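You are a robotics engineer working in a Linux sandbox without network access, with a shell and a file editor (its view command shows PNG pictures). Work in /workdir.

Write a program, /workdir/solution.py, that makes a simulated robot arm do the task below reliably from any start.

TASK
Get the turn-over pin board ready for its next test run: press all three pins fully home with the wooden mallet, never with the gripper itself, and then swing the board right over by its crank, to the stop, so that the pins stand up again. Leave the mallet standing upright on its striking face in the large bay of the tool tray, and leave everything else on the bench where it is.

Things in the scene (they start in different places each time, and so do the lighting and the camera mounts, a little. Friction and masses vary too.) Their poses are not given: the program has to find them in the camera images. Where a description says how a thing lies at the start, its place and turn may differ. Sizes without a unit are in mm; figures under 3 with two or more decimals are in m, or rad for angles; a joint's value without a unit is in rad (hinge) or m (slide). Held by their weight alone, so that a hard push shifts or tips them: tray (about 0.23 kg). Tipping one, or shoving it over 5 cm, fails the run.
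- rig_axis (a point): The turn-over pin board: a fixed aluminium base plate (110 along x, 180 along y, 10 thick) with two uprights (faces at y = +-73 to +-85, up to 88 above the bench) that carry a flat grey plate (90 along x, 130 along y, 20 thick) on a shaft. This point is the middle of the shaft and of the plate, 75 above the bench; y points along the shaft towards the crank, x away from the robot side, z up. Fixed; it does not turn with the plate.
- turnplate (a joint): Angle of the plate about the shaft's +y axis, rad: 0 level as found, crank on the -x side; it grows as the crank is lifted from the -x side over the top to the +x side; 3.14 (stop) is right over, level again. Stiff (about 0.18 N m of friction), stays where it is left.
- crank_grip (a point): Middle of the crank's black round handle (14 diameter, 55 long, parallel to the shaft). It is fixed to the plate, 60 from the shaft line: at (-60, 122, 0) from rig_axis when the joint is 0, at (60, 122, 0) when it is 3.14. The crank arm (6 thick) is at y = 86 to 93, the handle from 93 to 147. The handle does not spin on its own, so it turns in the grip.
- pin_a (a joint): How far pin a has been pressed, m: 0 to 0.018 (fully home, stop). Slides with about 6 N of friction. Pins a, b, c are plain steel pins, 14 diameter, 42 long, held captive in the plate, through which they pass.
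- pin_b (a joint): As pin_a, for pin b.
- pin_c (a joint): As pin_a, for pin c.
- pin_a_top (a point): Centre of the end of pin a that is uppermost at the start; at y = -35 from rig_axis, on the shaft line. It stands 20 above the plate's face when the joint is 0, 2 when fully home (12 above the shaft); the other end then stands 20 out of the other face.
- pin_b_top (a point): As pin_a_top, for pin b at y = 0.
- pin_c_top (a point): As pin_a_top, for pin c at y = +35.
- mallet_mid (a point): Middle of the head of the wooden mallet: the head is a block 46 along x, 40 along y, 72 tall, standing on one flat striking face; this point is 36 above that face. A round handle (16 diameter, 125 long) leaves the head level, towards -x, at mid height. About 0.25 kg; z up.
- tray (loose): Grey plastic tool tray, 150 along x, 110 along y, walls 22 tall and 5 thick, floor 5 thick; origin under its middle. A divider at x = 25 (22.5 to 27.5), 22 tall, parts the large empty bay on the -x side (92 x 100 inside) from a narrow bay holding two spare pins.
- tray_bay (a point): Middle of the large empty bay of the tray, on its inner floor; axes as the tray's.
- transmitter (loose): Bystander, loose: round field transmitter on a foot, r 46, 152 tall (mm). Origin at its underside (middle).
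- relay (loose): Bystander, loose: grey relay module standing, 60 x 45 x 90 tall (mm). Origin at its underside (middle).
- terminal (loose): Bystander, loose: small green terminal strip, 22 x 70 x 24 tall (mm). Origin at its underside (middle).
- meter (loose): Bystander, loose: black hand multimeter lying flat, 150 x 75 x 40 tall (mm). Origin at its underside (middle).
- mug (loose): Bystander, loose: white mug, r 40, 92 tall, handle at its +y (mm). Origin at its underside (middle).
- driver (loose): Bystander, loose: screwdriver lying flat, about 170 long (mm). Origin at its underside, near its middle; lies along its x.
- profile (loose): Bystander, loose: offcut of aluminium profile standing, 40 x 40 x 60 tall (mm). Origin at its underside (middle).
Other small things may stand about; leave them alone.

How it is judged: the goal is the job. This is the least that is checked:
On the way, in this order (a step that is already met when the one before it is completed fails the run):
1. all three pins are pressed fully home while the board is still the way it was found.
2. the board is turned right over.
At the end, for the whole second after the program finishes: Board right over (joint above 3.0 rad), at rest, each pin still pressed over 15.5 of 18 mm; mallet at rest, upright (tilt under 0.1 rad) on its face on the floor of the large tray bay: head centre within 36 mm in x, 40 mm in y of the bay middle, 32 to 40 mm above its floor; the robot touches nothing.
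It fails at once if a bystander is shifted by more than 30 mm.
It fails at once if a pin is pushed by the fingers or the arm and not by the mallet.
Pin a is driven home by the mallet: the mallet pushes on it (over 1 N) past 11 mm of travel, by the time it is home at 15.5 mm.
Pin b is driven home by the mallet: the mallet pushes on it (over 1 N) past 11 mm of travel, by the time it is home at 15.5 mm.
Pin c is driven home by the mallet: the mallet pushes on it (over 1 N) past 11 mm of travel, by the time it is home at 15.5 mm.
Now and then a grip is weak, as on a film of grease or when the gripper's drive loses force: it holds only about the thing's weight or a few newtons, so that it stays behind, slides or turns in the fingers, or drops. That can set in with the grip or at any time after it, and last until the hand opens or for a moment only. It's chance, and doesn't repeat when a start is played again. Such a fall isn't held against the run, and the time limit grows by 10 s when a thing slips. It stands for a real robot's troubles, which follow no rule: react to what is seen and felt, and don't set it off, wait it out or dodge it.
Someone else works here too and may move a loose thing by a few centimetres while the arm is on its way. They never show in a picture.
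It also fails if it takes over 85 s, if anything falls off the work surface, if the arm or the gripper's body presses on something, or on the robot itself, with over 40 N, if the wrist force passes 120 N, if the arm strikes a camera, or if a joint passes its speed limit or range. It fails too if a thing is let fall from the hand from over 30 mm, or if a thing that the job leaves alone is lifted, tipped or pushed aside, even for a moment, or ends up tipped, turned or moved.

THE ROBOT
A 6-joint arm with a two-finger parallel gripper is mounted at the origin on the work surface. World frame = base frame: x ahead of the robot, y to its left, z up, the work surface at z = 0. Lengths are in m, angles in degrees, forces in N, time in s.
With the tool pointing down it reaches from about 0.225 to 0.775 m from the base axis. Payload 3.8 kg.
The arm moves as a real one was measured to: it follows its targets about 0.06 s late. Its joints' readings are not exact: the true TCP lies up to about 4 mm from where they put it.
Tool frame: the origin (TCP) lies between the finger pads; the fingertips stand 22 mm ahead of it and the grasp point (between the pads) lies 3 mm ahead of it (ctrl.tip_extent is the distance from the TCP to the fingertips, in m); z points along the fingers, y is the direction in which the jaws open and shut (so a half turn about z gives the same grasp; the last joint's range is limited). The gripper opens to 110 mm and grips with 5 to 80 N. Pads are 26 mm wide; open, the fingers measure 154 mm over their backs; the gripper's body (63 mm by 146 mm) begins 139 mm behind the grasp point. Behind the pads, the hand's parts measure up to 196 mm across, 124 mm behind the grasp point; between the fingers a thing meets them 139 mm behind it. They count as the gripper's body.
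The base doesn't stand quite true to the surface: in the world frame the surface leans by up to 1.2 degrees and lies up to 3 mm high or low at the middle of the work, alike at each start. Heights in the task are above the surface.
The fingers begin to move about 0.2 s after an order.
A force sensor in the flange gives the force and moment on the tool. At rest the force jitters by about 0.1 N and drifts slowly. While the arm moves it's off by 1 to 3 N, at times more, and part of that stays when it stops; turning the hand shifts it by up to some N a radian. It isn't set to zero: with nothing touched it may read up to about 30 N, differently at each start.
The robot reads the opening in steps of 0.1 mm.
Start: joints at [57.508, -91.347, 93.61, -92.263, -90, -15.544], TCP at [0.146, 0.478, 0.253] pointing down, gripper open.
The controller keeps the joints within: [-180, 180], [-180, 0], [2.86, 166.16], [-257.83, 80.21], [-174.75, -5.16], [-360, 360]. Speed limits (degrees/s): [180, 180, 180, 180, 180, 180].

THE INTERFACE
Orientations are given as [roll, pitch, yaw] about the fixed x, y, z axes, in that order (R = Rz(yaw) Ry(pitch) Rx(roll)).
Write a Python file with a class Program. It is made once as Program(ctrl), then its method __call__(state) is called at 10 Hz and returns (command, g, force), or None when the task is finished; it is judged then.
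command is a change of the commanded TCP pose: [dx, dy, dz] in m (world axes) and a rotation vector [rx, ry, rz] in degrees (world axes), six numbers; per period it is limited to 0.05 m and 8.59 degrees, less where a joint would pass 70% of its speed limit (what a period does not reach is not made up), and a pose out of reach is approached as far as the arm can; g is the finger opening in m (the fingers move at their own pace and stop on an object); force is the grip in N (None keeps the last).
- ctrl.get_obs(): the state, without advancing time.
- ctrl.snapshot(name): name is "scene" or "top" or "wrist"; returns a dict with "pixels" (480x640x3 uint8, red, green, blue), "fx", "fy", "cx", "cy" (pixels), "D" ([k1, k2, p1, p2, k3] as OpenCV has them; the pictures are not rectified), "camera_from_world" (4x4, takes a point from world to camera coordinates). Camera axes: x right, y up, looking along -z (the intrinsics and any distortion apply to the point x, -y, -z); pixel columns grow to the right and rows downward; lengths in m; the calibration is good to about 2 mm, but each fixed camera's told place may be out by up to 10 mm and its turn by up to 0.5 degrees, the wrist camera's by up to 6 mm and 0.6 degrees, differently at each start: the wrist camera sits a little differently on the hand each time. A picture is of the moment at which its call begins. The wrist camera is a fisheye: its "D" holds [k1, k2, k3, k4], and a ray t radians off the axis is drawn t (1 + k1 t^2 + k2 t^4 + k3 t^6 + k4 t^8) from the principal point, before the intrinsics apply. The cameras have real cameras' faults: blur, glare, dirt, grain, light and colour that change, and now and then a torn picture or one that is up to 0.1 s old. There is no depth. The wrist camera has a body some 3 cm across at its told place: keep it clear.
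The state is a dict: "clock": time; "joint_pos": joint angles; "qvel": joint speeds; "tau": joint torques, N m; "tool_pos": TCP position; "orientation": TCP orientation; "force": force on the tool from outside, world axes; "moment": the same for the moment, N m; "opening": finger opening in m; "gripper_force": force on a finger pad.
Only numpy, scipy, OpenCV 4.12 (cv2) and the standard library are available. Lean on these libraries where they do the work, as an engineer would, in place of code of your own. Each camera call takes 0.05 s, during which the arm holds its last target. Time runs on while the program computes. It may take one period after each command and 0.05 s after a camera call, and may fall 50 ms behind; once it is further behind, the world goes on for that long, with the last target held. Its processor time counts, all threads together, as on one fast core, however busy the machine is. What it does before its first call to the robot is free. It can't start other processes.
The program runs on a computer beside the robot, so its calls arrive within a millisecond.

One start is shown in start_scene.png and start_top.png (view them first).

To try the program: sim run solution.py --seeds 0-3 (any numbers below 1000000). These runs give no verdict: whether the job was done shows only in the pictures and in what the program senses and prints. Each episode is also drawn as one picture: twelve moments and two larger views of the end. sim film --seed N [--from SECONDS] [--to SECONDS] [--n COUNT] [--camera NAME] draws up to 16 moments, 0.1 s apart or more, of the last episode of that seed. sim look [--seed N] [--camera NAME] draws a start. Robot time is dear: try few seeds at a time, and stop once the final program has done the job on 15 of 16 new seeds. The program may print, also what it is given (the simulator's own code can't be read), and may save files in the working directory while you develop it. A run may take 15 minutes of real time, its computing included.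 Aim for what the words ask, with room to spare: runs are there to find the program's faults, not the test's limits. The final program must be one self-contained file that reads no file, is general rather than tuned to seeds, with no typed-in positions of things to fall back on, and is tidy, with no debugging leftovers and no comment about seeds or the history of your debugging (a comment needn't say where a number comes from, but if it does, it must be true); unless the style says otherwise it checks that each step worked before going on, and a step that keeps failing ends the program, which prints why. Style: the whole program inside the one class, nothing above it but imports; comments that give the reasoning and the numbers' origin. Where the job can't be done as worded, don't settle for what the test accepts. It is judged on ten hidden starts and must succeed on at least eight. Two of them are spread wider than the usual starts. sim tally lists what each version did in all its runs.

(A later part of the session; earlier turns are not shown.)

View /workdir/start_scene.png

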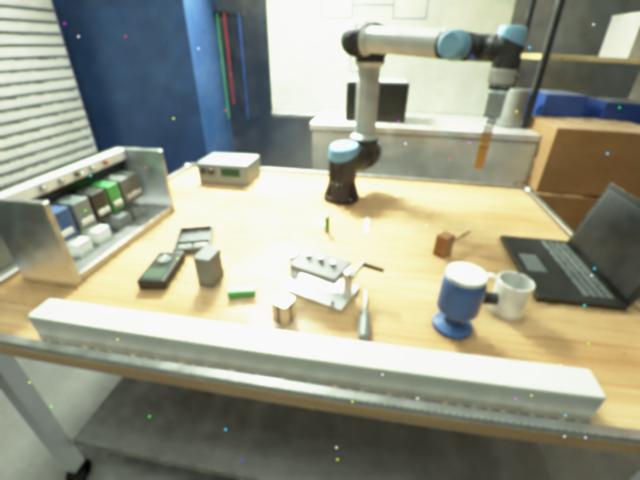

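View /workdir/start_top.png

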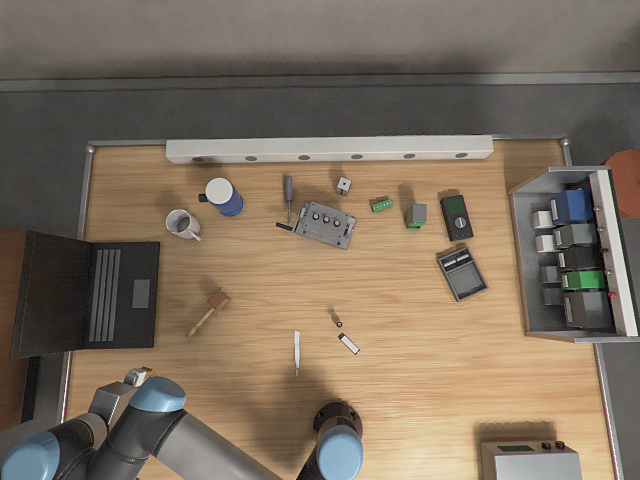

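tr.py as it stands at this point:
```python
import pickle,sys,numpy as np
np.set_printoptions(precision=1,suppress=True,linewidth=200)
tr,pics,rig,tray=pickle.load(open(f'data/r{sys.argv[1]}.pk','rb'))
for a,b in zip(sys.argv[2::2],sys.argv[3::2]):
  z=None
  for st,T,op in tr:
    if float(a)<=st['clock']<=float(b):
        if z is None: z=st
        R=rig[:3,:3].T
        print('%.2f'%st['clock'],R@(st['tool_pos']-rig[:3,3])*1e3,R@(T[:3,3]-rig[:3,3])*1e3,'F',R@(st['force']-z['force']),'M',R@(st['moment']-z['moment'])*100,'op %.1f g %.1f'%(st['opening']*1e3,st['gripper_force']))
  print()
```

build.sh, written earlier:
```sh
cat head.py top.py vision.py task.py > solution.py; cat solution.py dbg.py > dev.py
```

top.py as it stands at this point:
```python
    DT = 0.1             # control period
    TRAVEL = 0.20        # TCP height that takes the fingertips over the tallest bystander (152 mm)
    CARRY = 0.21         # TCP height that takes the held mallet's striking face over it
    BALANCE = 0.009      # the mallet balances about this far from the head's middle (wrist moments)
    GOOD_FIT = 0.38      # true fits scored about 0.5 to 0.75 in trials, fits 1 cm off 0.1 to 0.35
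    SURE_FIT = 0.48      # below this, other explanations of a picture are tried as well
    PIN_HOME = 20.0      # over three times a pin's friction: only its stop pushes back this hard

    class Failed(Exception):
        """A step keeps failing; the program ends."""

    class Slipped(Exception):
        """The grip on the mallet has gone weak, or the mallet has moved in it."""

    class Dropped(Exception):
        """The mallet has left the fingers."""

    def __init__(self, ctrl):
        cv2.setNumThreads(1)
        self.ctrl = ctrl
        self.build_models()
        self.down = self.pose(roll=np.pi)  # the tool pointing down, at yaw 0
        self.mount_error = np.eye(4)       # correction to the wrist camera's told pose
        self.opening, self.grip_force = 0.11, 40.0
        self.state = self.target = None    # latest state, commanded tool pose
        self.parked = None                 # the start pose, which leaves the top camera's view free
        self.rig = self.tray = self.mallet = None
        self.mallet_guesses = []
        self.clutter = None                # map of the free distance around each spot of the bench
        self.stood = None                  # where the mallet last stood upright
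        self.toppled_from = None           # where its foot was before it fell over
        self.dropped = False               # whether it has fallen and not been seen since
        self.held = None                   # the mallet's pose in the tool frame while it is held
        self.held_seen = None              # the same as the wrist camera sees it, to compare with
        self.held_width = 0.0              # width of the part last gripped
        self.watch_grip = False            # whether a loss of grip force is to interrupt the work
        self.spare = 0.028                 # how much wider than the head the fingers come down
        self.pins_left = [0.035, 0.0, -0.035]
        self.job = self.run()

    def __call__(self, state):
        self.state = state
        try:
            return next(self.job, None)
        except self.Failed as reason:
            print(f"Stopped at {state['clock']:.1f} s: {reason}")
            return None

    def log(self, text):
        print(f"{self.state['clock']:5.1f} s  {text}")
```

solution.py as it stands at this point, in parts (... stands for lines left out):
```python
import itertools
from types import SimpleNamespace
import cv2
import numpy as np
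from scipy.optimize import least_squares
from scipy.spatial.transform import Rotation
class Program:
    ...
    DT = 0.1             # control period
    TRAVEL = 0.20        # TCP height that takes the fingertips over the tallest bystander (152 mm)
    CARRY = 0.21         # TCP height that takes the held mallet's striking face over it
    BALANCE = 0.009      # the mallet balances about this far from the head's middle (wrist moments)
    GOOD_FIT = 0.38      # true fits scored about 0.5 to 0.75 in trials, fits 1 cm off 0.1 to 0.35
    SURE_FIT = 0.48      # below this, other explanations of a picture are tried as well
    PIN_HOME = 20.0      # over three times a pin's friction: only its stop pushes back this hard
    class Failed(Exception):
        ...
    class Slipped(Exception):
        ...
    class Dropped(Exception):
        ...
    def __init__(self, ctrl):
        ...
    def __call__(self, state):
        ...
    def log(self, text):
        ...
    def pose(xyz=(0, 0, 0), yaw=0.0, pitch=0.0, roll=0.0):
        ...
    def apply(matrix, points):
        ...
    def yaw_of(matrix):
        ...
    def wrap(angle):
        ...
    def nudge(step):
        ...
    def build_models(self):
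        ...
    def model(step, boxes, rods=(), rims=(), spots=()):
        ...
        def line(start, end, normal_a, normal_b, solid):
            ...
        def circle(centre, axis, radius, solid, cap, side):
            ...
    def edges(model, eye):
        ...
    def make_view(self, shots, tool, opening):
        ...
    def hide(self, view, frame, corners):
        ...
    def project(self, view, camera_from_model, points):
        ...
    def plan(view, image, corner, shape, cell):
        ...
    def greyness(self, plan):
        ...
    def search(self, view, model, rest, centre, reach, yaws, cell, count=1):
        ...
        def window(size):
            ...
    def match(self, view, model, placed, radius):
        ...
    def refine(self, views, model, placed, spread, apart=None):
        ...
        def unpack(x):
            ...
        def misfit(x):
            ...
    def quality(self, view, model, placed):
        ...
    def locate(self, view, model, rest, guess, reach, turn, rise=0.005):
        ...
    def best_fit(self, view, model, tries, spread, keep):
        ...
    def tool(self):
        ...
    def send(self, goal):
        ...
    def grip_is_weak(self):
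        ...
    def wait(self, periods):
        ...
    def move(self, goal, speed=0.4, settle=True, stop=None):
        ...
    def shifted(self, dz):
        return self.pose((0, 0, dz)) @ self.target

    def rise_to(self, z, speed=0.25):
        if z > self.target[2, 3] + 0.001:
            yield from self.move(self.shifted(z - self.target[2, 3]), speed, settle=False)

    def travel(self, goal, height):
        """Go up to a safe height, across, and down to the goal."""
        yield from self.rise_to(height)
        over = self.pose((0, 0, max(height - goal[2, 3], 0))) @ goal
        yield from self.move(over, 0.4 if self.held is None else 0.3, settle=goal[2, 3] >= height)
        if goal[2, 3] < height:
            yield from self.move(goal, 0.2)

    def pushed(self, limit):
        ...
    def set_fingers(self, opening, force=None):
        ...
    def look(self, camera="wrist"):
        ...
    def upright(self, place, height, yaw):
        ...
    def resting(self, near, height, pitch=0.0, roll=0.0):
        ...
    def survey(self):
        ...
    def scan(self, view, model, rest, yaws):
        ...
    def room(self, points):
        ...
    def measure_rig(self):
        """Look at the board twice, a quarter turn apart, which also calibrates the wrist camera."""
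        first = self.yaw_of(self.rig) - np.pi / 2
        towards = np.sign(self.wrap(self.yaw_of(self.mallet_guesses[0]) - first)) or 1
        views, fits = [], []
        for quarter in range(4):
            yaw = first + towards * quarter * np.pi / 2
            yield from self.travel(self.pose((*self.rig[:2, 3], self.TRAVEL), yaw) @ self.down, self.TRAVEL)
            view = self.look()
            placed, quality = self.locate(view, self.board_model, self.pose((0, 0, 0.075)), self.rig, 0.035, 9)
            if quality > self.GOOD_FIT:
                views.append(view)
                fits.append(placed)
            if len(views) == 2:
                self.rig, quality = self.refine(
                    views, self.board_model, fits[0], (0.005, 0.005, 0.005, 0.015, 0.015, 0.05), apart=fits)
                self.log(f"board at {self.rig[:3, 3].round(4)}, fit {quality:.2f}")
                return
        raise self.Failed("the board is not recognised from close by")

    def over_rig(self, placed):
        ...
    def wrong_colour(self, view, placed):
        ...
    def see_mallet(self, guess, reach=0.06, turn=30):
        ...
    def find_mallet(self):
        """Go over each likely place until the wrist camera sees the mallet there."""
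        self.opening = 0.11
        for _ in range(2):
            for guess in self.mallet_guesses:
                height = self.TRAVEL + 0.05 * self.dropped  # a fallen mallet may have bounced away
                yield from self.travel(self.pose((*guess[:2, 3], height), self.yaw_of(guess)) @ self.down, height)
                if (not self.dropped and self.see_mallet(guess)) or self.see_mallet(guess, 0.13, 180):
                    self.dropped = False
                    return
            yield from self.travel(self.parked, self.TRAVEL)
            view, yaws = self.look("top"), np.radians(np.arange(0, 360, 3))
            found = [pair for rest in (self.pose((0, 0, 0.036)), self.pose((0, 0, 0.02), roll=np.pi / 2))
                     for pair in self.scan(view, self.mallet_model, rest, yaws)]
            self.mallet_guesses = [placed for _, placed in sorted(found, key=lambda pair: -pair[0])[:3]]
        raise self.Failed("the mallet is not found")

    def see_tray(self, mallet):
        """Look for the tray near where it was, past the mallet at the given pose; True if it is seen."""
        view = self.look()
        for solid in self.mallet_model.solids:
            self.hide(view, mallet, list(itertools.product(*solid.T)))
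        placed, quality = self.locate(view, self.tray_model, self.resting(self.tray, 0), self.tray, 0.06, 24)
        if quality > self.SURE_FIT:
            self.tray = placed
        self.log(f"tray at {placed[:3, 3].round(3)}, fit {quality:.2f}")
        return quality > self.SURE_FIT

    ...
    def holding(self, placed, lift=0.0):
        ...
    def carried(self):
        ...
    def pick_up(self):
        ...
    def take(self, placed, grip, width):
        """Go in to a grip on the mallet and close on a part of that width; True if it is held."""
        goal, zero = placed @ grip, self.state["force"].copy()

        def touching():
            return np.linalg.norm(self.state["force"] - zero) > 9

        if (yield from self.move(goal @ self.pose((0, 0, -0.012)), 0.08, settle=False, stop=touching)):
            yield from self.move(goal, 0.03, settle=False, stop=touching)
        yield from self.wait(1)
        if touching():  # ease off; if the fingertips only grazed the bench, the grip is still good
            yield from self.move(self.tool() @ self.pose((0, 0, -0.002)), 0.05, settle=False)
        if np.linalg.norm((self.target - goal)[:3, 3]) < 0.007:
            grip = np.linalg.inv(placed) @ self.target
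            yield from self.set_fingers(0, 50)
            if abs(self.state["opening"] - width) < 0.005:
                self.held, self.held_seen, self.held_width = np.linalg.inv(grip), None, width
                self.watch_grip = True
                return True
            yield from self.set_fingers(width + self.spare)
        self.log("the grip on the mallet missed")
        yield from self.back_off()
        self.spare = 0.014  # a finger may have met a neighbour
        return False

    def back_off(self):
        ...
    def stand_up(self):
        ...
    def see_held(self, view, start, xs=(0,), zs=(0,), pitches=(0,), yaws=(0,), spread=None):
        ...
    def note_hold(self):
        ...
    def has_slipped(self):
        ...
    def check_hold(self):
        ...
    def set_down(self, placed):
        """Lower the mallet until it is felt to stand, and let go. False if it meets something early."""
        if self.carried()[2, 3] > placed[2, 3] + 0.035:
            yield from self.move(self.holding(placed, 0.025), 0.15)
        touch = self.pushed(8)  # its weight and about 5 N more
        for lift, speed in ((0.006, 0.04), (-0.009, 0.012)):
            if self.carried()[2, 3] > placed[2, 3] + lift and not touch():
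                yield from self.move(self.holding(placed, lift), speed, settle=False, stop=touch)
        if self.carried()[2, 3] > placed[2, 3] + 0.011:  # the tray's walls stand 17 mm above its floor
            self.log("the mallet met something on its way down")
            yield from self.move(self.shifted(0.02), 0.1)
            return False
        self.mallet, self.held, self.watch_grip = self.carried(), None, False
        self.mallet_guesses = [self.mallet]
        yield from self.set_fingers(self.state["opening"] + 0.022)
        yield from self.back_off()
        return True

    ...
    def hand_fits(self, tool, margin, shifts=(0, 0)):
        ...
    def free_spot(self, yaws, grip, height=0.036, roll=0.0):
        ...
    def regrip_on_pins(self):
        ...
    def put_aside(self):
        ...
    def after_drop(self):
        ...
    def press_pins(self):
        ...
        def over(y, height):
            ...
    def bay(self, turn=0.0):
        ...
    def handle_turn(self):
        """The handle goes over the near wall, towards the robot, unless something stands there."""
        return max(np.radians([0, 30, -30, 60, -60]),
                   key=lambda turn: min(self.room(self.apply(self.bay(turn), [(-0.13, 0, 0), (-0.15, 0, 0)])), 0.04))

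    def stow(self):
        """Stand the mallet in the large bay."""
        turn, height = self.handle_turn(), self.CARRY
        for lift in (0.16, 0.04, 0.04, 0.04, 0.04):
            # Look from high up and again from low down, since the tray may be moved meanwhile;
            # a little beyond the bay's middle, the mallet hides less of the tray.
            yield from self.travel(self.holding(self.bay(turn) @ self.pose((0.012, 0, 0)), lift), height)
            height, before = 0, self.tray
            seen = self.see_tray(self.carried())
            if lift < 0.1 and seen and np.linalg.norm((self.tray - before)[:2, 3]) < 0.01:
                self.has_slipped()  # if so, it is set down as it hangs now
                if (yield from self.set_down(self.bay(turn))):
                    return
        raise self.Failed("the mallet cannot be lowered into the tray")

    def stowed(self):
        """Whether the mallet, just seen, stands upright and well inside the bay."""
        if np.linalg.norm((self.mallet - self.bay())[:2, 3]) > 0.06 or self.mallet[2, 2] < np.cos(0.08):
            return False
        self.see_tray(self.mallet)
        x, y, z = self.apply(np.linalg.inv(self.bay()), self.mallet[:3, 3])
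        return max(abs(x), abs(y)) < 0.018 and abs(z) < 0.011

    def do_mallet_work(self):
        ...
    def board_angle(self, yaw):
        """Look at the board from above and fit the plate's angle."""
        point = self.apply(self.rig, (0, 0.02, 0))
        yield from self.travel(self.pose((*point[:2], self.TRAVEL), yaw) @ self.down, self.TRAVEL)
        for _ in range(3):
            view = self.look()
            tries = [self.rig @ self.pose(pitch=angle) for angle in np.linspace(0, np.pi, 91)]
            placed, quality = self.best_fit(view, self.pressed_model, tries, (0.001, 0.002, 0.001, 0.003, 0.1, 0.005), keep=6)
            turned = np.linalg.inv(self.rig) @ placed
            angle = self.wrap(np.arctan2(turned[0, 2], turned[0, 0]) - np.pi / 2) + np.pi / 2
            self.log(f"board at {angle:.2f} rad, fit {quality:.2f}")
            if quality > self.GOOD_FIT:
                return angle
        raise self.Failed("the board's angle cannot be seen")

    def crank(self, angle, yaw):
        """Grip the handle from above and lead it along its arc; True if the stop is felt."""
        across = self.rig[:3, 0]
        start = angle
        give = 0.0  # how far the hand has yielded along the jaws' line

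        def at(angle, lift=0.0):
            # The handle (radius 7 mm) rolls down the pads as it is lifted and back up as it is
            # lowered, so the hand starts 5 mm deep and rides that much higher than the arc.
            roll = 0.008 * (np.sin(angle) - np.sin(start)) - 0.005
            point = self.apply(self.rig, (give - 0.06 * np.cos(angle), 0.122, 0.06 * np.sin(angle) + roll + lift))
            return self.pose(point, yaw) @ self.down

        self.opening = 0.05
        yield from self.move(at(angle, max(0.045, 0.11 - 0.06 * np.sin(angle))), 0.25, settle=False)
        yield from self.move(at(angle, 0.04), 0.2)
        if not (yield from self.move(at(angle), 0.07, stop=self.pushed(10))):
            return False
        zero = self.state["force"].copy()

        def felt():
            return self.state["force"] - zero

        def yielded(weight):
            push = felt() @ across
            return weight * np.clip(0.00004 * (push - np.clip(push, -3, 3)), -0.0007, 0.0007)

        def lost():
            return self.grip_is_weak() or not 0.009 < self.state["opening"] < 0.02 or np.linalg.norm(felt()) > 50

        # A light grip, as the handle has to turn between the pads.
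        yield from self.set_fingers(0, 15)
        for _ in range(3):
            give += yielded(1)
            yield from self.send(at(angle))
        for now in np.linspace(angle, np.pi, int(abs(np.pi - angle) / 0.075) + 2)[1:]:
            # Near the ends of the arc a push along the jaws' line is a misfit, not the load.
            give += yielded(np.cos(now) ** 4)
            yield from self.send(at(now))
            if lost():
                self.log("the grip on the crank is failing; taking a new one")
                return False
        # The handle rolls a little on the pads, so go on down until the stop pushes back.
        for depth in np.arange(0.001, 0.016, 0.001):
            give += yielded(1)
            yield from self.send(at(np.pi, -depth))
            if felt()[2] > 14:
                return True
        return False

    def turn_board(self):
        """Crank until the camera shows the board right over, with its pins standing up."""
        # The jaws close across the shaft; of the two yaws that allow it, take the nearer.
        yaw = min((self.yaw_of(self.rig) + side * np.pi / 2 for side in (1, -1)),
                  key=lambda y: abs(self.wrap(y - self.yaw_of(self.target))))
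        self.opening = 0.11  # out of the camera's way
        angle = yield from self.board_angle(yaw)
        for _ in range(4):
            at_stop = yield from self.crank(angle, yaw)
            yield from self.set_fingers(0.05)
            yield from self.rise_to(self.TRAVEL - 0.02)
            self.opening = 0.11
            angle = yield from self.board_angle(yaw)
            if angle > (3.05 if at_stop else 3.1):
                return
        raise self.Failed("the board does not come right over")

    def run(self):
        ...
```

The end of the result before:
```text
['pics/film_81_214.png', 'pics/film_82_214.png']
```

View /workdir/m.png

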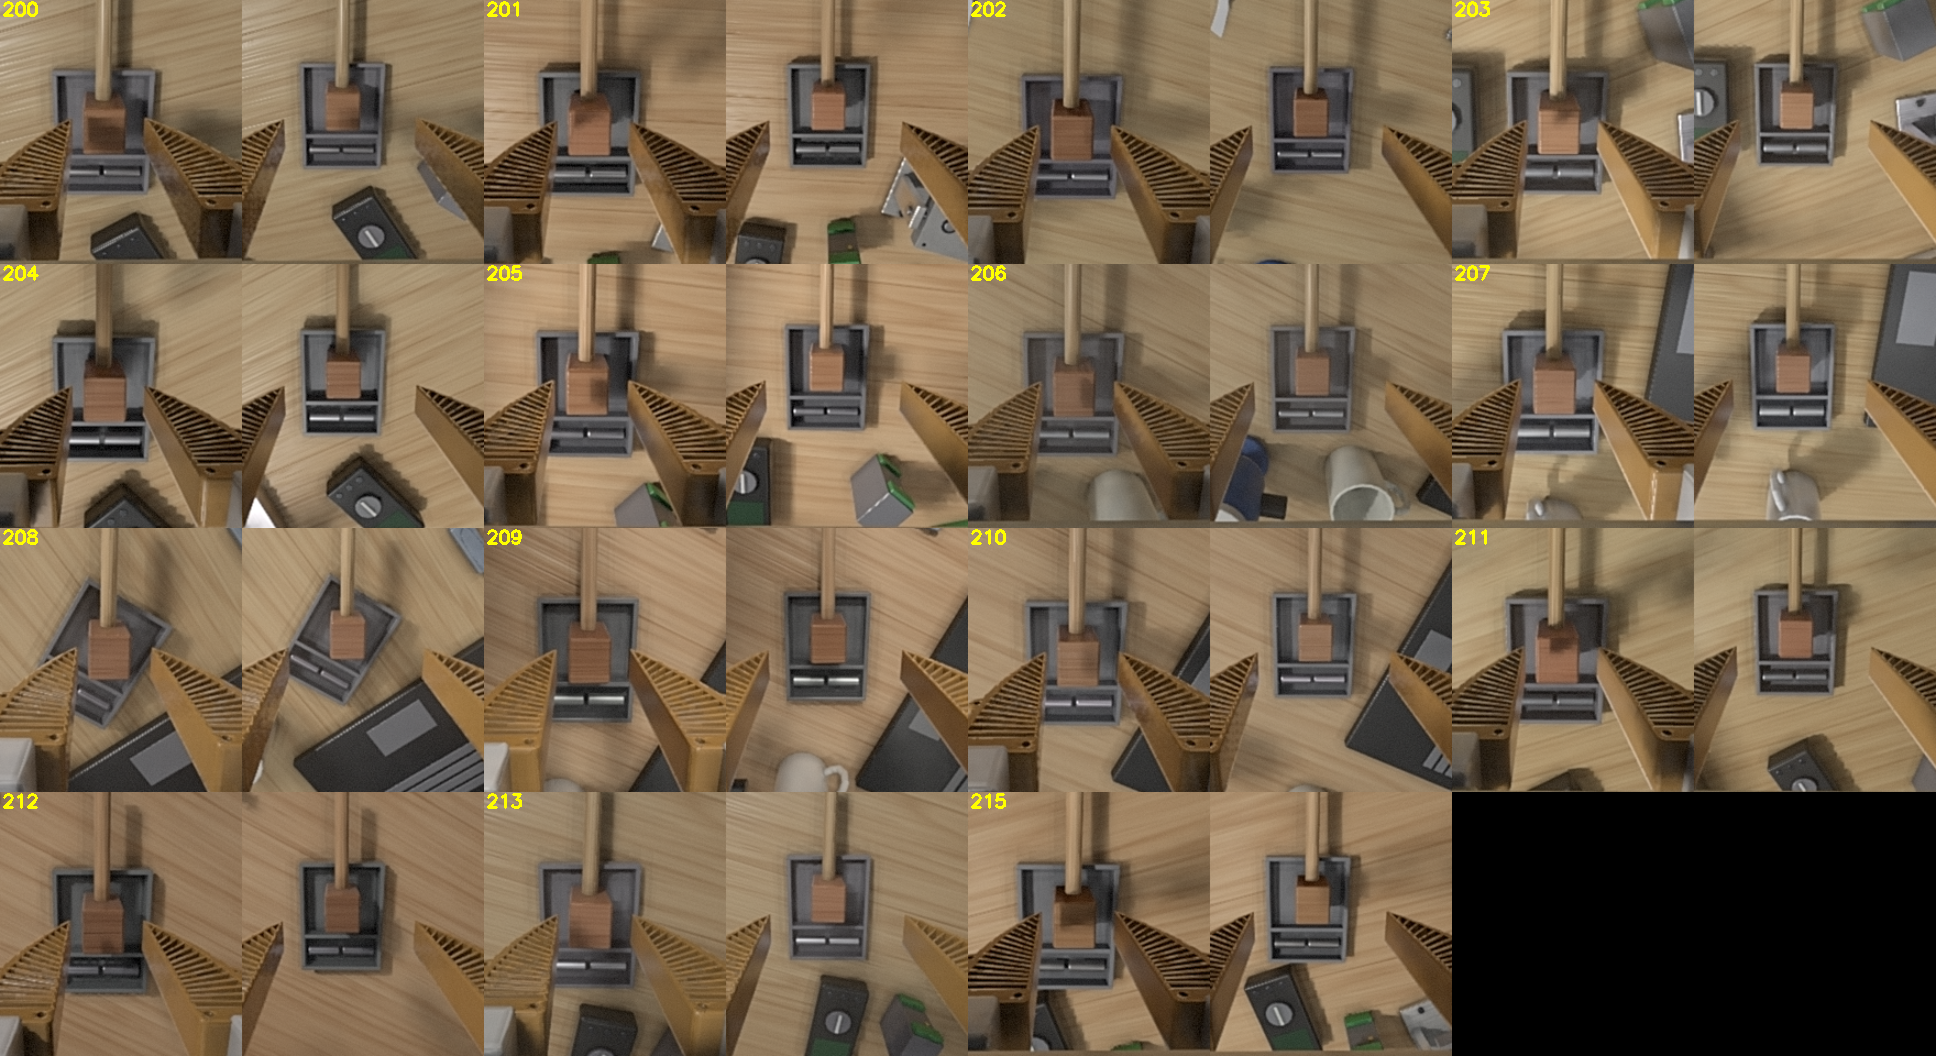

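```bash
cd /workdir; sim film --seed 15 --from 0 --to 39.4 --n 2 --camera top; sim film --seed 15 --from 28 --to 38.5 --n 16 --camera wrist; python3 -c "
import cv2,glob,numpy as np,os
f=sorted(glob.glob('pics/part_*_15.png'),key=os.path.getmtime); a=cv2.imread(f[-2]); 
cv2.imwrite('m.png',np.vstack([cv2.resize(a[110:380,o+100:o+520],None,fx=2.6,fy=2.6,interpolation=cv2.INTER_CUBIC) for o in (0,600)])); cv2.imwrite('m2.png',cv2.imread(f[-1]))"
```

View /workdir/m.png

View /workdir/m2.png

```text
picture: /workdir/pics/part_56_15.png
picture: /workdir/pics/part_57_15.png
```

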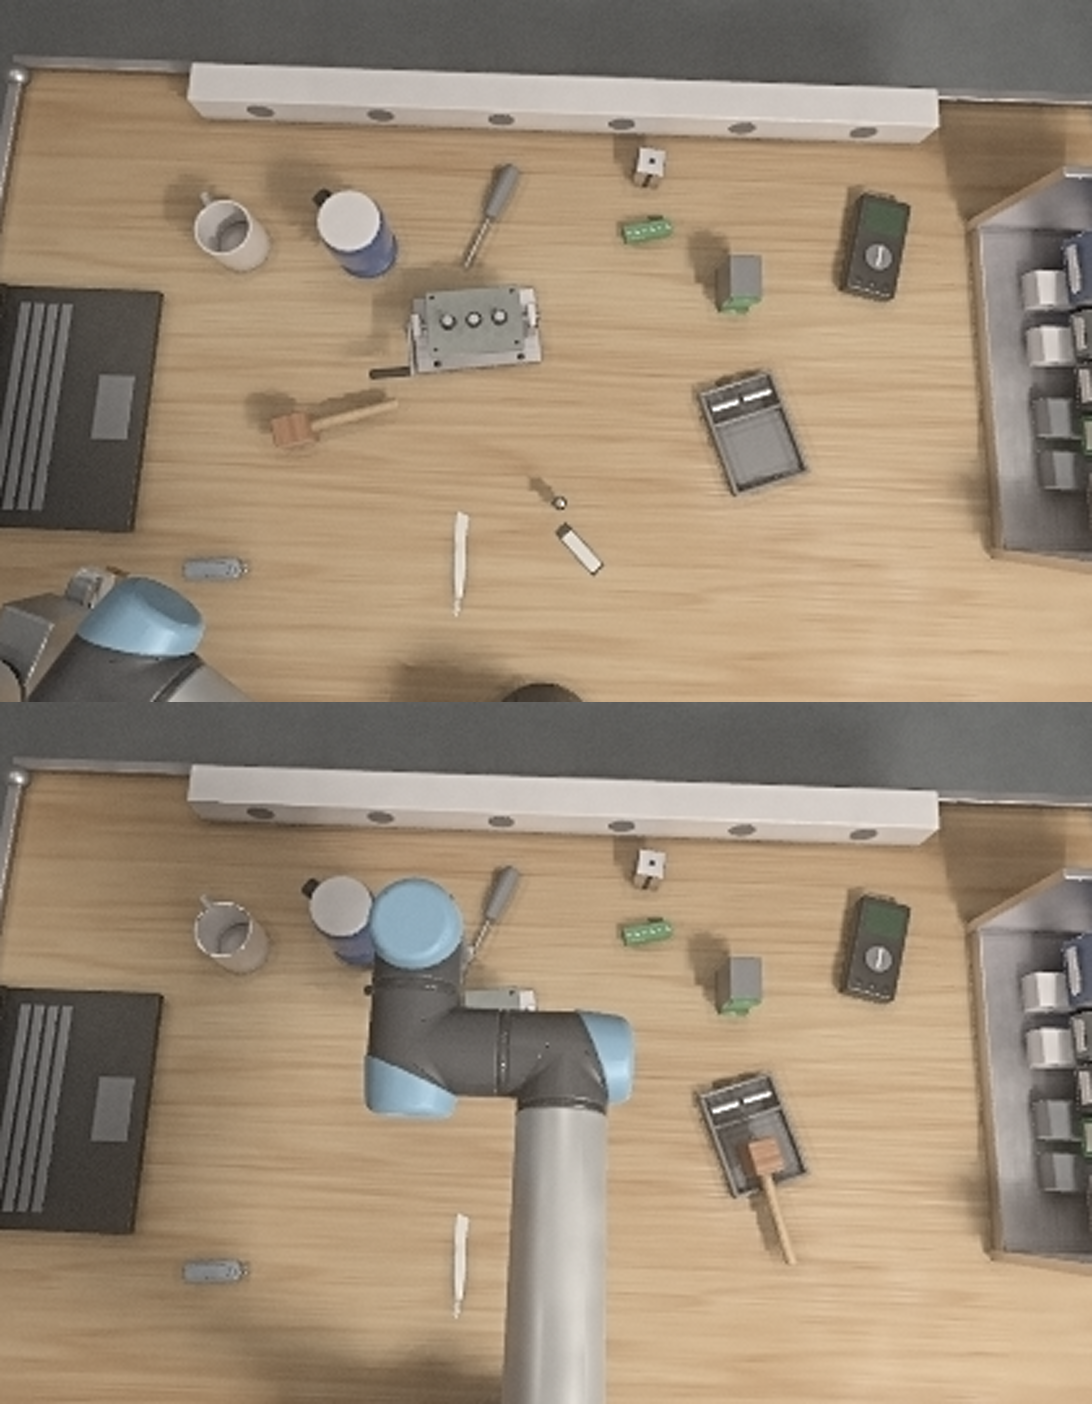

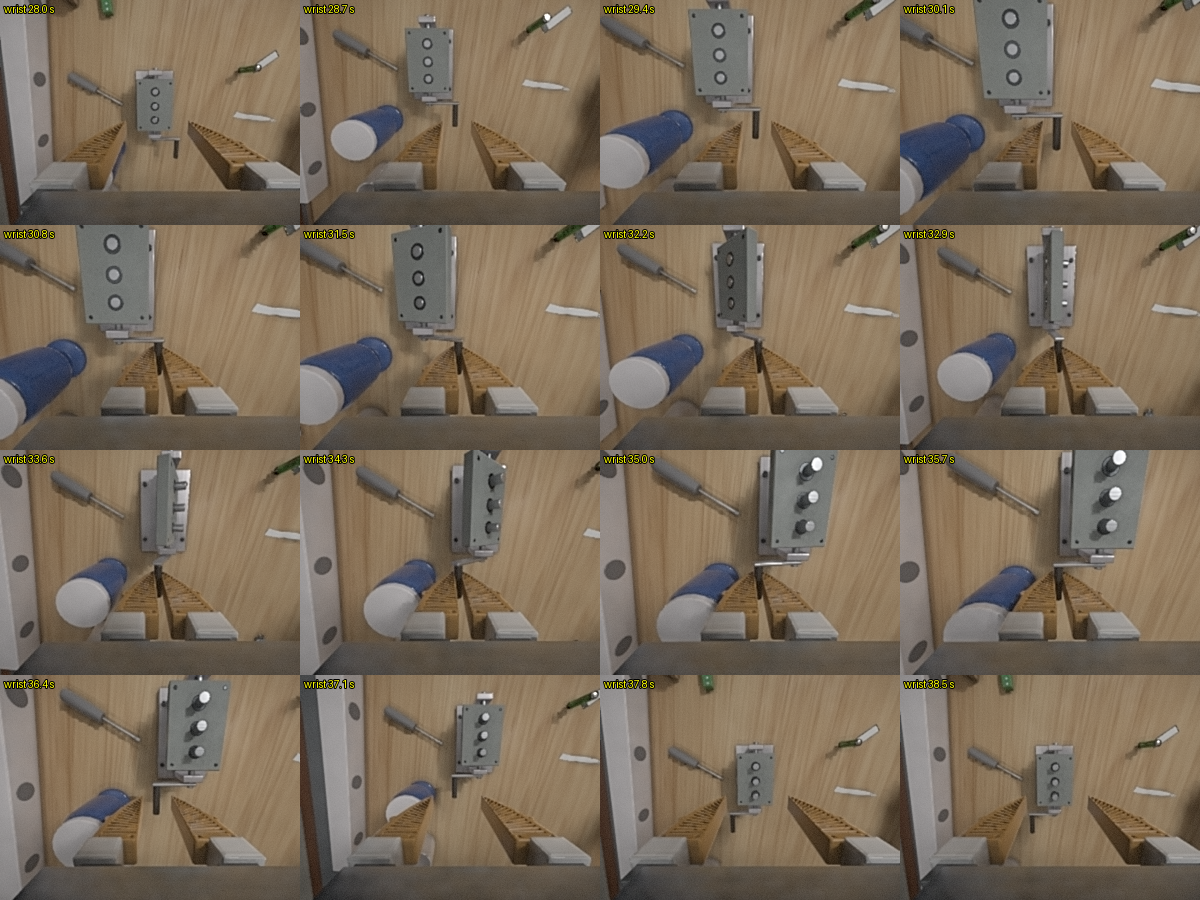

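```bash
cd /workdir; python3 - <<'E'
s=open('task.py').read()
def rep(a,b):
    global s
    assert s.count(a)==1,(a,s.count(a)); s=s.replace(a,b)
a=s.index("        def at(angle, lift=0.0):"); b=s.index("        if not (yield from self.move(at(angle), 0.07")
s=s[:a]+'''        def at(angle, back=0.0, below=0.0):
            # The fingers thicken by about 20 degrees, so the hand leans that much towards the
            # shaft at both ends of the arc: it then overhangs nothing that stands beside the rig.
            lean = self.nudge([0, 0, 0, *(0.35 * np.cos(angle) * self.rig[:3, 1])])
            tool = lean @ self.pose(yaw=yaw) @ self.down
            tool[:3, 3] = self.apply(self.rig, (give - 0.06 * np.cos(angle), 0.122, 0.06 * np.sin(angle) - below))
            # The handle (radius 7 mm) rolls down the pads as it is lifted and back up as it is
            # lowered, so the hand starts 5 mm deep and gives way by that much.
            return tool @ self.pose((0, 0, 0.005 - 0.008 * (np.sin(angle) - np.sin(start)) - back))

        self.opening = 0.036
        yield from self.move(at(angle, back=0.125), 0.25, settle=False)
        yield from self.move(at(angle, back=0.04), 0.2)
'''+s[b:]
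rep("at(np.pi, -depth)","at(np.pi, below=depth)")
rep("""            yield from self.set_fingers(0.05)
            yield from self.rise_to(self.TRAVEL - 0.02)
            self.opening = 0.11
""","""            # Open only just enough to let go: the fingers' backs would sweep a neighbour aside.
            yield from self.set_fingers(0.021)
            yield from self.back_off()
""")
rep("""        self.opening = 0.11  # out of the camera's way
""","")
rep("""        point = self.apply(self.rig, (0, 0.02, 0))
""","""        yield from self.rise_and_open()
        point = self.apply(self.rig, (0, 0.02, 0))
""")
rep("""        self.opening = 0.11
        for _ in range(2):
""","""        yield from self.rise_and_open()
        for _ in range(2):
""")
rep("""    def travel(self""","""    def rise_and_open(self):
        \"\"\"Take the fingers out of the wrist camera's way, once they are above everything.\"\"\"
        yield from self.rise_to(self.TRAVEL)
        self.opening = 0.11

    def travel(self""")
rep("""self.state["opening"] + 0.022""","""self.state["opening"] + 0.014""")
rep("self.spare = 0.014  #","self.spare = 0.012  #")
rep("""    def see_tray(self, mallet):
        \"\"\"Look for the tray near where it was, past the mallet at the given pose; True if it is seen.\"\"\"
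""","""    def see_tray(self, mallet, rise):
        \"\"\"Look for the tray past the mallet at the given pose, its height known to `rise`; True if seen.\"\"\"
""")
rep("""        placed, quality = self.locate(view, self.tray_model, self.resting(self.tray, 0), self.tray, 0.06, 24)
""","""        rest = self.pose((0, 0, self.tray[2, 3]))
        placed, quality = self.locate(view, self.tray_model, rest, self.tray, 0.06, 24, rise)
""")
rep("""            seen = self.see_tray(self.carried())
""","""            # From low down too little of the tray shows to tell its height.
            seen = self.see_tray(self.carried(), rise=0.002 if lift > 0.1 else 0)
""")
rep("self.see_tray(self.mallet)","self.see_tray(self.mallet, rise=0.002)")
rep("""                self.log(f"board at {self.rig""","""                self.tray = self.upright(self.tray[:3, 3], 0, self.yaw_of(self.tray))
                self.log(f"board at {self.rig""")
rep("(-0.15, 0, 0)])), 0.04))","(-0.15, 0, 0)])), 0.03))")
open('task.py','w').write(s)
s=open('top.py').read()
rep("self.spare = 0.028 ","self.spare = 0.022 ")
rep("true fits scored about 0.5 to 0.75 in trials, fits 1 cm off 0.1 to 0.35","true fits scored 0.42 to 0.79 in trials, fits 1 cm off 0.1 to 0.38")
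open('top.py','w').write(s)
E
sh build.sh; for s in 15 203 214; do sim run dev.py --seeds $s | grep -vE "printed|drawn|pin at"; done; sim tally | tail -1; python3 tr.py 237827 34 42.5 | cut -c1-150
```

```text
seed 15: ran (44.47 s, 0.77 s of it while the program computed)
  peaks (forces smoothed over 0.04 s; joint_speed as a share of its limit): {'wrist_N': 23.74, 'joint_speed': 0.6}
    tag 237827
      4.5 s  board at [0.5518 0.1108 0.0762], fit 0.60
      6.2 s  mallet at [0.397 0.356 0.037], tilt 0.01 rad, fit 0.55
      7.0 s  mallet at [0.397 0.356 0.038], tilt 0.00 rad, fit 0.57
     24.7 s  tray at [ 0.417 -0.284  0.   ], fit 0.70
     25.8 s  tray at [ 0.416 -0.284  0.   ], fit 0.68
     29.4 s  mallet at [ 0.393 -0.294  0.038], tilt 0.01 rad, fit 0.57
     29.4 s  tray at [ 0.416 -0.284 -0.002], fit 0.68
     29.4 s  the mallet stands in the bay
     32.2 s  board at 0.02 rad, fit 0.64
     42.9 s  board at 3.12 rad, fit 0.64
     42.9 s  done
1 run
seed 203: ran (47.58 s, 1.07 s of it while the program computed)
  peaks (forces smoothed over 0.04 s; joint_speed as a share of its limit): {'wrist_N': 24.65, 'joint_speed': 0.57}; upsets: ['mallet was moved 23 mm at 7.7 s']
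    tag 213265
      5.7 s  board at [ 0.6613 -0.1762  0.0619], fit 0.63
      8.2 s  mallet at [0.322 0.313 0.033], tilt 0.01 rad, fit 0.55
      9.1 s  mallet at [0.322 0.313 0.033], tilt 0.01 rad, fit 0.58
     28.2 s  tray at [ 0.558 -0.394 -0.015], fit 0.68
     29.2 s  tray at [ 0.558 -0.393 -0.015], fit 0.72
     32.6 s  mallet at [ 0.536 -0.384  0.022], tilt 0.02 rad, fit 0.63
     32.6 s  tray at [ 0.557 -0.393 -0.015], fit 0.72
     32.6 s  the mallet stands in the bay
     35.2 s  board at 0.01 rad, fit 0.68
     46.0 s  board at 3.14 rad, fit 0.66
     46.0 s  done
1 run
seed 214: ran (46.13 s, 1.02 s of it while the program computed)
  peaks (forces smoothed over 0.04 s; joint_speed as a share of its limit): {'wrist_N': 42.41, 'joint_speed': 0.54}; upsets: ['mallet was moved 24 mm at 5.9 s']
    tag 451601
      5.5 s  board at [ 0.6193 -0.142   0.0683], fit 0.59
      6.7 s  mallet at [ 0.45  -0.266  0.028], tilt 0.01 rad, fit 0.60
      7.7 s  mallet at [ 0.45  -0.266  0.028], tilt 0.01 rad, fit 0.60
     26.9 s  tray at [ 0.43   0.376 -0.005], fit 0.60
     27.8 s  tray at [ 0.43   0.38  -0.005], fit 0.67
     30.5 s  mallet at [0.412 0.388 0.032], tilt 0.02 rad, fit 0.60
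     30.5 s  tray at [ 0.431  0.379 -0.007], fit 0.61
     30.5 s  the mallet stands in the bay
     33.7 s  board at 0.00 rad, fit 0.61
     44.6 s  board at 3.14 rad, fit 0.61
     44.6 s  done
1 run
The program as it stands hasn't run.
34.03 [-49.  121.9  31.2] [-52.7 122.   21.4] F [0. 0. 0.] M [0. 0. 0.] op 36.1 g 0.0
34.13 [-51.4 122.   24.9] [-54.9 122.   15.1] F [-0.5 -0.2 -1.1] M [0.4 0.3 1. ] op 36.1 g 0.0
34.23 [-53.7 122.   18.6] [-57.2 122.    8.8] F [-0.3  0.2 -0.8] M [-0.1  1.3  0.8] op 36.1 g 0.0
34.33 [-55.9 122.   12.3] [-59.4 122.    2.6] F [ 0.6  0.1 -0.4] M [-1.1  1.7  0.2] op 36.1 g 0.0
34.43 [-58.2 122.    6. ] [-61.7 122.   -3.7] F [-0.2 -0.1 -0.5] M [-0.4  2.3 -0.9] op 36.1 g 0.0
34.53 [-60.4 122.   -0.3] [-61.7 122.   -3.7] F [-0.2 -0.1 -1.1] M [-0.2  1.2  0.8] op 36.1 g 0.0
34.63 [-61.9 122.   -3.8] [-61.7 122.   -3.7] F [-0.4  0.3 -1. ] M [0.5 2.8 0.5] op 36.1 g 0.0
34.73 [-61.7 122.   -3.8] [-61.7 122.   -3.7] F [ 0.2  0.1 -0.8] M [0.6 0.4 0.4] op 36.1 g 0.0
34.83 [-61.7 122.   -3.7] [-61.7 122.   -3.7] F [ 0.1  0.5 -1. ] M [-1.4  0.9  0.3] op 36.1 g 0.0
34.93 [-61.7 122.   -3.7] [-61.7 122.   -3.7] F [ 0.2 -0.1 -1. ] M [-0.4  2.6  0.7] op 36.1 g 0.0
35.03 [-61.4 122.   -3.8] [-61.7 122.   -3.7] F [26.9 -0.8 -6. ] M [ -37.8 -775.3   10.8] op 11.6 g 16.9
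35.13 [-60.7 122.   -3.6] [-61.5 122.   -3.7] F [ 8.1  0.9 -3.1] M [  13.2 -271.4   -3.5] op 11.5 g 15.0
35.23 [-60.6 122.   -3.6] [-61.3 122.   -3.7] F [ 7.4  0.6 -3. ] M [  12.4 -245.4   -3.7] op 11.5 g 15.0
35.33 [-60.6 122.   -3.6] [-61.2 122.   -3.7] F [ 5.9  0.8 -2.4] M [   9.9 -207.    -2.3] op 11.5 g 15.0
35.43 [-60.5 122.   -3.6] [-60.7 122.    1.3] F [ 5.7  0.4 -2.3] M [   8.  -180.3   -1.9] op 11.5 g 15.0
35.53 [-60.5 122.   -1.6] [-59.8 122.    6.3] F [ 5.4  0.6 -6.5] M [  -0.1 -199.1   -0.4] op 11.5 g 15.0
35.63 [-60.  121.9   3.2] [-58.7 122.   11.2] F [ 3.8 -0.1 -8. ] M [ -22.  -151.4    9.7] op 11.5 g 15.0
35.73 [-59.1 121.8   8.1] [-57.3 122.   16. ] F [ 3.  -1.7 -8.7] M [ -42.9 -144.1   15.5] op 11.5 g 15.0
35.83 [-57.9 121.7  13. ] [-55.5 122.   20.7] F [ 2.9 -1.8 -8.4] M [ -59.  -149.1   22. ] op 11.5 g 15.0
35.93 [-56.3 121.7  17.7] [-53.5 122.   25.3] F [ 2.5 -2.2 -8.7] M [ -73.1 -150.7   27.8] op 11.5 g 15.0
36.03 [-54.4 121.6  22.4] [-51.2 122.   29.7] F [ 3.6 -2.4 -9.9] M [ -88.7 -164.6   30. ] op 11.5 g 15.0
36.13 [-52.3 121.6  26.8] [-48.6 122.   33.9] F [ 3.3 -2.1 -9.9] M [ -99.5 -161.6   35.1] op 11.5 g 15.0
36.23 [-49.9 121.5  31.1] [-45.8 122.   37.9] F [ 2.9 -3.8 -9.4] M [-117.  -153.2   39.5] op 11.5 g 15.0
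36.33 [-47.2 121.4  35.2] [-42.7 122.   41.7] F [ 2.  -5.6 -9.5] M [-131.4 -136.6   43.6] op 11.5 g 15.0
36.43 [-44.4 121.4  39.1] [-39.4 122.   45.3] F [  2.1  -4.8 -10.1] M [-149.2 -101.1   45.3] op 11.5 g 15.0
36.53 [-41.4 121.3  42.7] [-35.9 122.   48.5] F [  0.3  -5.4 -10.2] M [-165.1  -47.    46.4] op 11.5 g 15.0
36.63 [-38.2 121.3  46.1] [-32.3 122.   51.5] F [-1.5 -5.7 -8.2] M [-183.7   25.6   48.4] op 11.5 g 15.0
36.73 [-34.8 121.2  49.2] [-28.5 122.   54.1] F [-3.6 -6.3 -6.2] M [-199.1  124.8   50.7] op 11.5 g 15.0
36.83 [-31.3 121.2  52.1] [-24.5 122.   56.4] F [-7.  -5.8 -2.9] M [-204.7  231.5   46.1] op 11.5 g 15.0
36.93 [-27.5 121.2  54.8] [-20.4 122.   58.4] F [-8.3 -6.9 -0.5] M [-217.3  320.5   43.2] op 11.5 g 15.0
37.03 [-23.6 121.2  57.1] [-16.2 122.   60. ] F [-9.8 -6.9  3.5] M [-222.5  385.8   39.3] op 11.5 g 15.0
37.13 [-19.3 121.2  59.1] [-12.  122.   61.3] F [-8.4 -5.2  3. ] M [-202.4  350.3   30.1] op 11.5 g 15.0
37.23 [-15.  121.3  60.5] [ -7.6 122.   62.2] F [-8.7 -5.2  2.4] M [-186.2  351.    24.4] op 11.5 g 15.0
37.33 [-10.7 121.4  61.6] [ -3.3 122.   62.7] F [-7.7 -5.2  2.9] M [-173.2  318.7   16.3] op 11.5 g 15.0
37.43 [ -6.3 121.4  62.3] [  1.1 122.   62.9] F [-6.5 -4.4  2.6] M [-156.9  318.1   11.5] op 11.5 g 15.0
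37.53 [ -1.8 121.4  62.7] [  5.5 122.   62.6] F [-5.6 -4.   1.9] M [-144.7  306.8    6.8] op 11.5 g 15.0
37.63 [  2.6 121.5  62.6] [  9.9 122.   62. ] F [-5.9 -4.2  2.6] M [-128.7  304.8    5.4] op 11.5 g 15.0
37.73 [  7.  121.5  62.3] [ 14.2 122.   61. ] F [-5.4 -3.2  1.1] M [-124.3  301.8    1.2] op 11.5 g 15.0
37.83 [ 11.3 121.6  61.4] [ 18.4 122.   59.7] F [-5.6 -3.4  1.2] M [-111.9  308.2   -2. ] op 11.5 g 15.0
37.93 [ 15.6 121.6  60.3] [ 22.6 122.   58. ] F [-5.  -3.8  1.7] M [-105.9  300.1   -2.6] op 11.5 g 15.0
38.03 [ 19.9 121.6  58.8] [ 26.7 122.   55.9] F [-5.4 -3.4  0.6] M [-101.8  307.7   -6.2] op 11.5 g 15.0
38.13 [ 23.9 121.7  56.9] [ 30.6 122.   53.5] F [-6.2 -3.2  1.4] M [-99.1 322.1  -9.2] op 11.5 g 15.0
38.23 [ 28.  121.6  54.6] [ 34.4 122.   50.8] F [-5.8 -3.5  2.1] M [-97.8 323.1  -8.8] op 11.5 g 15.0
38.33 [ 31.9 121.7  52.1] [ 38.  122.   47.8] F [-6.2 -3.7  1.8] M [-97.6 321.1 -11.8] op 11.5 g 15.0
38.43 [ 35.7 121.7  49.3] [ 41.4 122.   44.5] F [-5.8 -3.7  1.4] M [-96.1 312.4 -12.5] op 11.5 g 15.0
38.53 [ 39.2 121.7  46.2] [ 44.6 122.   40.9] F [-4.  -1.9  2.5] M [-92.8 296.2 -14.3] op 11.5 g 15.0
38.63 [ 42.7 121.7  43. ] [ 47.6 122.   37.1] F [-4.3 -2.7  2.9] M [-87.7 274.4 -14.4] op 11.5 g 15.0
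38.73 [ 46.  121.7  39.4] [ 50.4 122.   33. ] F [-3.  -2.3  3.7] M [-81.6 247.5 -16.9] op 11.5 g 15.0
38.83 [ 49.  121.7  35.6] [ 52.9 122.   28.8] F [-1.7 -3.1  4.6] M [-75.4 210.  -14.3] op 11.5 g 15.0
38.93 [ 51.9 121.7  31.7] [ 55.2 122.   24.3] F [-0.4 -2.7  5.1] M [-66. 166. -12.] op 11.5 g 15.0
39.03 [ 54.5 121.8  27.6] [ 57.2 122.   19.7] F [ 1.1 -1.8  5.5] M [-56.3 121.9 -11.3] op 11.5 g 15.0
39.13 [ 56.8 121.7  23.3] [ 58.8 122.   15. ] F [ 2.1 -0.4  6.9] M [-43.4  64.7  -6.2] op 11.5 g 15.0
39.23 [ 58.9 121.8  18.9] [ 60.2 122.   10.1] F [ 4.6 -0.5  6.7] M [-29.8   1.8  -1.7] op 11.5 g 15.0
39.33 [ 60.7 121.9  14.3] [ 61.4 122.    5.2] F [6.4 0.3 6. ] M [-16.4 -58.7   4.3] op 11.5 g 15.0
39.43 [ 62.2 122.    9.6] [ 62.3 122.    0.2] F [8.7 0.2 6.2] M [   0.5 -116.6   10.3] op 11.5 g 15.0
39.53 [ 63.4 122.    4.8] [ 63.  122.   -4.8] F [10.2  0.7  6.3] M [  15.3 -155.8   15.5] op 11.5 g 15.0
39.63 [ 64.4 122.   -0. ] [ 63.4 122.   -5.8] F [12.4  1.1  5.2] M [  30.4 -200.8   21.6] op 11.5 g 15.0
39.73 [ 64.8 122.1  -3.5] [ 63.7 122.   -6.8] F [12.   1.7  4.7] M [  38.8 -190.5   25.2] op 11.5 g 15.0
39.83 [ 65.  122.   -4.6] [ 64.  122.   -7.8] F [9.7 1.4 4.2] M [  28.6 -116.4   22.5] op 11.5 g 15.0
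39.93 [ 65.1 122.   -5.7] [ 64.1 122.   -8.8] F [7.2 1.  4.2] M [ 18.9 -65.9  17.8] op 11.5 g 15.0
40.03 [ 65.2 122.   -6.9] [ 64.3 122.   -9.8] F [7.6 1.  3.6] M [ 20.1 -50.2  18.8] op 11.5 g 15.0
40.13 [ 65.3 122.1  -7.9] [ 64.4 122.  -10.8] F [5.6 0.8 6.3] M [ 16.6 -27.9  16. ] op 11.5 g 15.0
40.23 [ 65.5 122.   -8.5] [ 64.4 122.  -10.8] F [-1.7 -0.4 14.3] M [-18.5  98.    2.7] op 11.5 g 15.0
40.33 [ 65.6 122.   -8.8] [ 64.4 122.  -10.8] F [-2.6 -1.  15.6] M [-25.8 115.6  -1. ] op 11.5 g 15.0
40.43 [ 65.6 121.9  -8.8] [ 64.4 122.  -10.8] F [-2.4 -1.1 15. ] M [-24.8 112.7  -0.6] op 11.5 g 15.0
40.53 [ 64.5 122.  -10.5] [ 64.4 122.  -10.8] F [ 0.  -0.1 -1.2] M [ -6.2 208.9  14.4] op 19.7 g 0.0
40.63 [ 64.4 122.  -10.7] [ 64.4 122.  -10.8] F [-0.2 -0.1 -1. ] M [ -6.3 204.4  14.6] op 20.9 g 0.0
40.73 [ 64.4 122.  -10.8] [ 62.1 122.   -4.6] F [ 0.2 -0.  -1. ] M [ -5.8 203.1  13.8] op 21.0 g 0.0
40.83 [ 63.1 122.   -8.3] [ 57.4 122.    7.9] F [-0.1  0.4 -0.8] M [ -7.7 205.5  13.4] op 21.0 g 0.0
40.93 [ 59.8 122.    0.6] [ 52.8 122.   20.4] F [ 1.5  0.7 -1.8] M [ -8.2 203.5  13.3] op 21.0 g 0.0
41.03 [ 55.3 122.   13.4] [ 48.1 122.   32.9] F [ 0.1 -0.2 -2.8] M [ -8.1 200.6  12.7] op 21.0 g 0.0
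41.13 [ 50.7 122.   26. ] [ 43.4 122.   45.4] F [ 0.8 -0.5 -1.5] M [ -7.2 201.2  13.7] op 21.0 g 0.0
41.23 [ 46.1 122.   38.5] [ 38.8 121.9  57.9] F [ 1.4  0.1 -1.4] M [ -9.4 202.5  10.9] op 21.0 g 0.0
41.33 [ 41.4 122.   51. ] [ 36.5 121.9  64.2] F [ 1.  -0.4 -1. ] M [ -8.6 201.9  12.3] op 21.0 g 0.0
41.43 [ 38. 122.  61.] [ 36.5 121.9  64.2] F [ 0.2 -0.4 -1.1] M [ -7.9 199.9  13. ] op 21.0 g 0.0
41.53 [ 36.7 121.9  64.6] [ 36.5 121.9  64.2] F [ 0.2  0.5 -1.3] M [ -9.5 200.9  14. ] op 21.0 g 0.0
41.63 [ 36.5 121.9  64.3] [ 36.4 121.9  70.8] F [ 0.2  0.5 -1.4] M [ -9.2 203.7  12. ] op 21.0 g 0.0
41.73 [ 36.2 121.9  66.8] [ 36.3 121.8  84.2] F [ 0.2  0.2 -1.9] M [-10.1 207.   13.1] op 21.0 g 0.0
41.83 [ 36.2 121.9  76.3] [ 36.2 121.8 104.2] F [-0.3 -1.2 -2.2] M [ -7.9 205.3  12.5] op 21.0 g 0.0
41.93 [ 36.2 121.8  92.6] [ 36.1 121.8 117.6] F [-0.4 -0.5 -1.5] M [ -8.9 202.8  12.8] op 21.0 g 0.0
42.03 [ 36.4 121.8 110.3] [ 36.1 121.8 124.3] F [-0.5  0.3 -1.7] M [ -9.  195.7  13.9] op 21.0 g 0.0
42.13 [ 36.4 121.8 121. ] [ 33.7 112.8 124.2] F [ 0.1  0.4 -0.8] M [ -9.2 198.9  12.2] op 21.0 g 0.0
42.23 [ 35.  117.9 124.5] [ 28.6  95.  124.2] F [-0.8  1.  -1.3] M [  2.8 199.3  18.2] op 21.0 g 0.0
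42.33 [ 31.2 105.1 124. ] [ 19.9  69.  124.1] F [ 0.7  1.7 -2. ] M [  2.1 189.7  12.8] op 21.0 g 0.0
42.43 [ 24.7  83.6 123.8] [ 10.1  43.9 124. ] F [-1.3  0.6 -1.4] M [  1.4 165.4   9.7] op 46.9 g 0.0
```

```bash
cd /workdir; sim tally | tail -2; python3 - <<'E'
s=open('task.py').read()
def rep(a,b):
    global s
    assert s.count(a)==1,(a,s.count(a)); s=s.replace(a,b)
rep("rise=0.002 if lift > 0.1 else 0)","rise=0.006 if lift > 0.1 else 0)")
rep("(0.16, 0.04, 0.04, 0.04, 0.04)","(0.16, 0.04, 0.04, 0.12, 0.04, 0.04)")
rep("((0.006, 0.04), (-0.009, 0.012))","((0.009, 0.04), (-0.009, 0.014))")
rep("placed[2, 3] + 0.011:  # the tray's","placed[2, 3] + 0.012:  # the tray's")
open('task.py','w').write(s)
E
sh build.sh; sim run solution.py --seeds 214 | grep -vE "printed|drawn|pin at"; sim tally | tail -1
```

```text
version 27, dev.py: 3 runs, on seeds 15,203,214; peak wrist force 42 N, highest fall 0 mm, largest shift of a thing to be left alone 2 mm
The program as it stands hasn't run.
seed 214: ran (46.02 s, 1.02 s of it while the program computed)
  peaks (forces smoothed over 0.04 s; joint_speed as a share of its limit): {'wrist_N': 23.34, 'joint_speed': 0.54}; upsets: ['mallet was moved 24 mm at 6.0 s']
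      5.4 s  board at [ 0.6193 -0.1421  0.0681], fit 0.58
      6.8 s  mallet at [ 0.45  -0.266  0.028], tilt 0.01 rad, fit 0.58
      7.8 s  mallet at [ 0.449 -0.267  0.028], tilt 0.00 rad, fit 0.60
     26.8 s  tray at [ 0.43   0.376 -0.004], fit 0.60
     27.7 s  tray at [ 0.429  0.375 -0.004], fit 0.60
     30.6 s  mallet at [0.409 0.383 0.033], tilt 0.02 rad, fit 0.63
     30.6 s  tray at [ 0.429  0.376 -0.006], fit 0.61
     30.6 s  the mallet stands in the bay
     33.6 s  board at 0.00 rad, fit 0.60
     44.5 s  board at 3.14 rad, fit 0.61
     44.5 s  done
1 run
version 28, solution.py as it stands: 1 runs, on seeds 214; peak wrist force 23 N, highest fall 0 mm, largest shift of a thing to be left alone 0 mm
```

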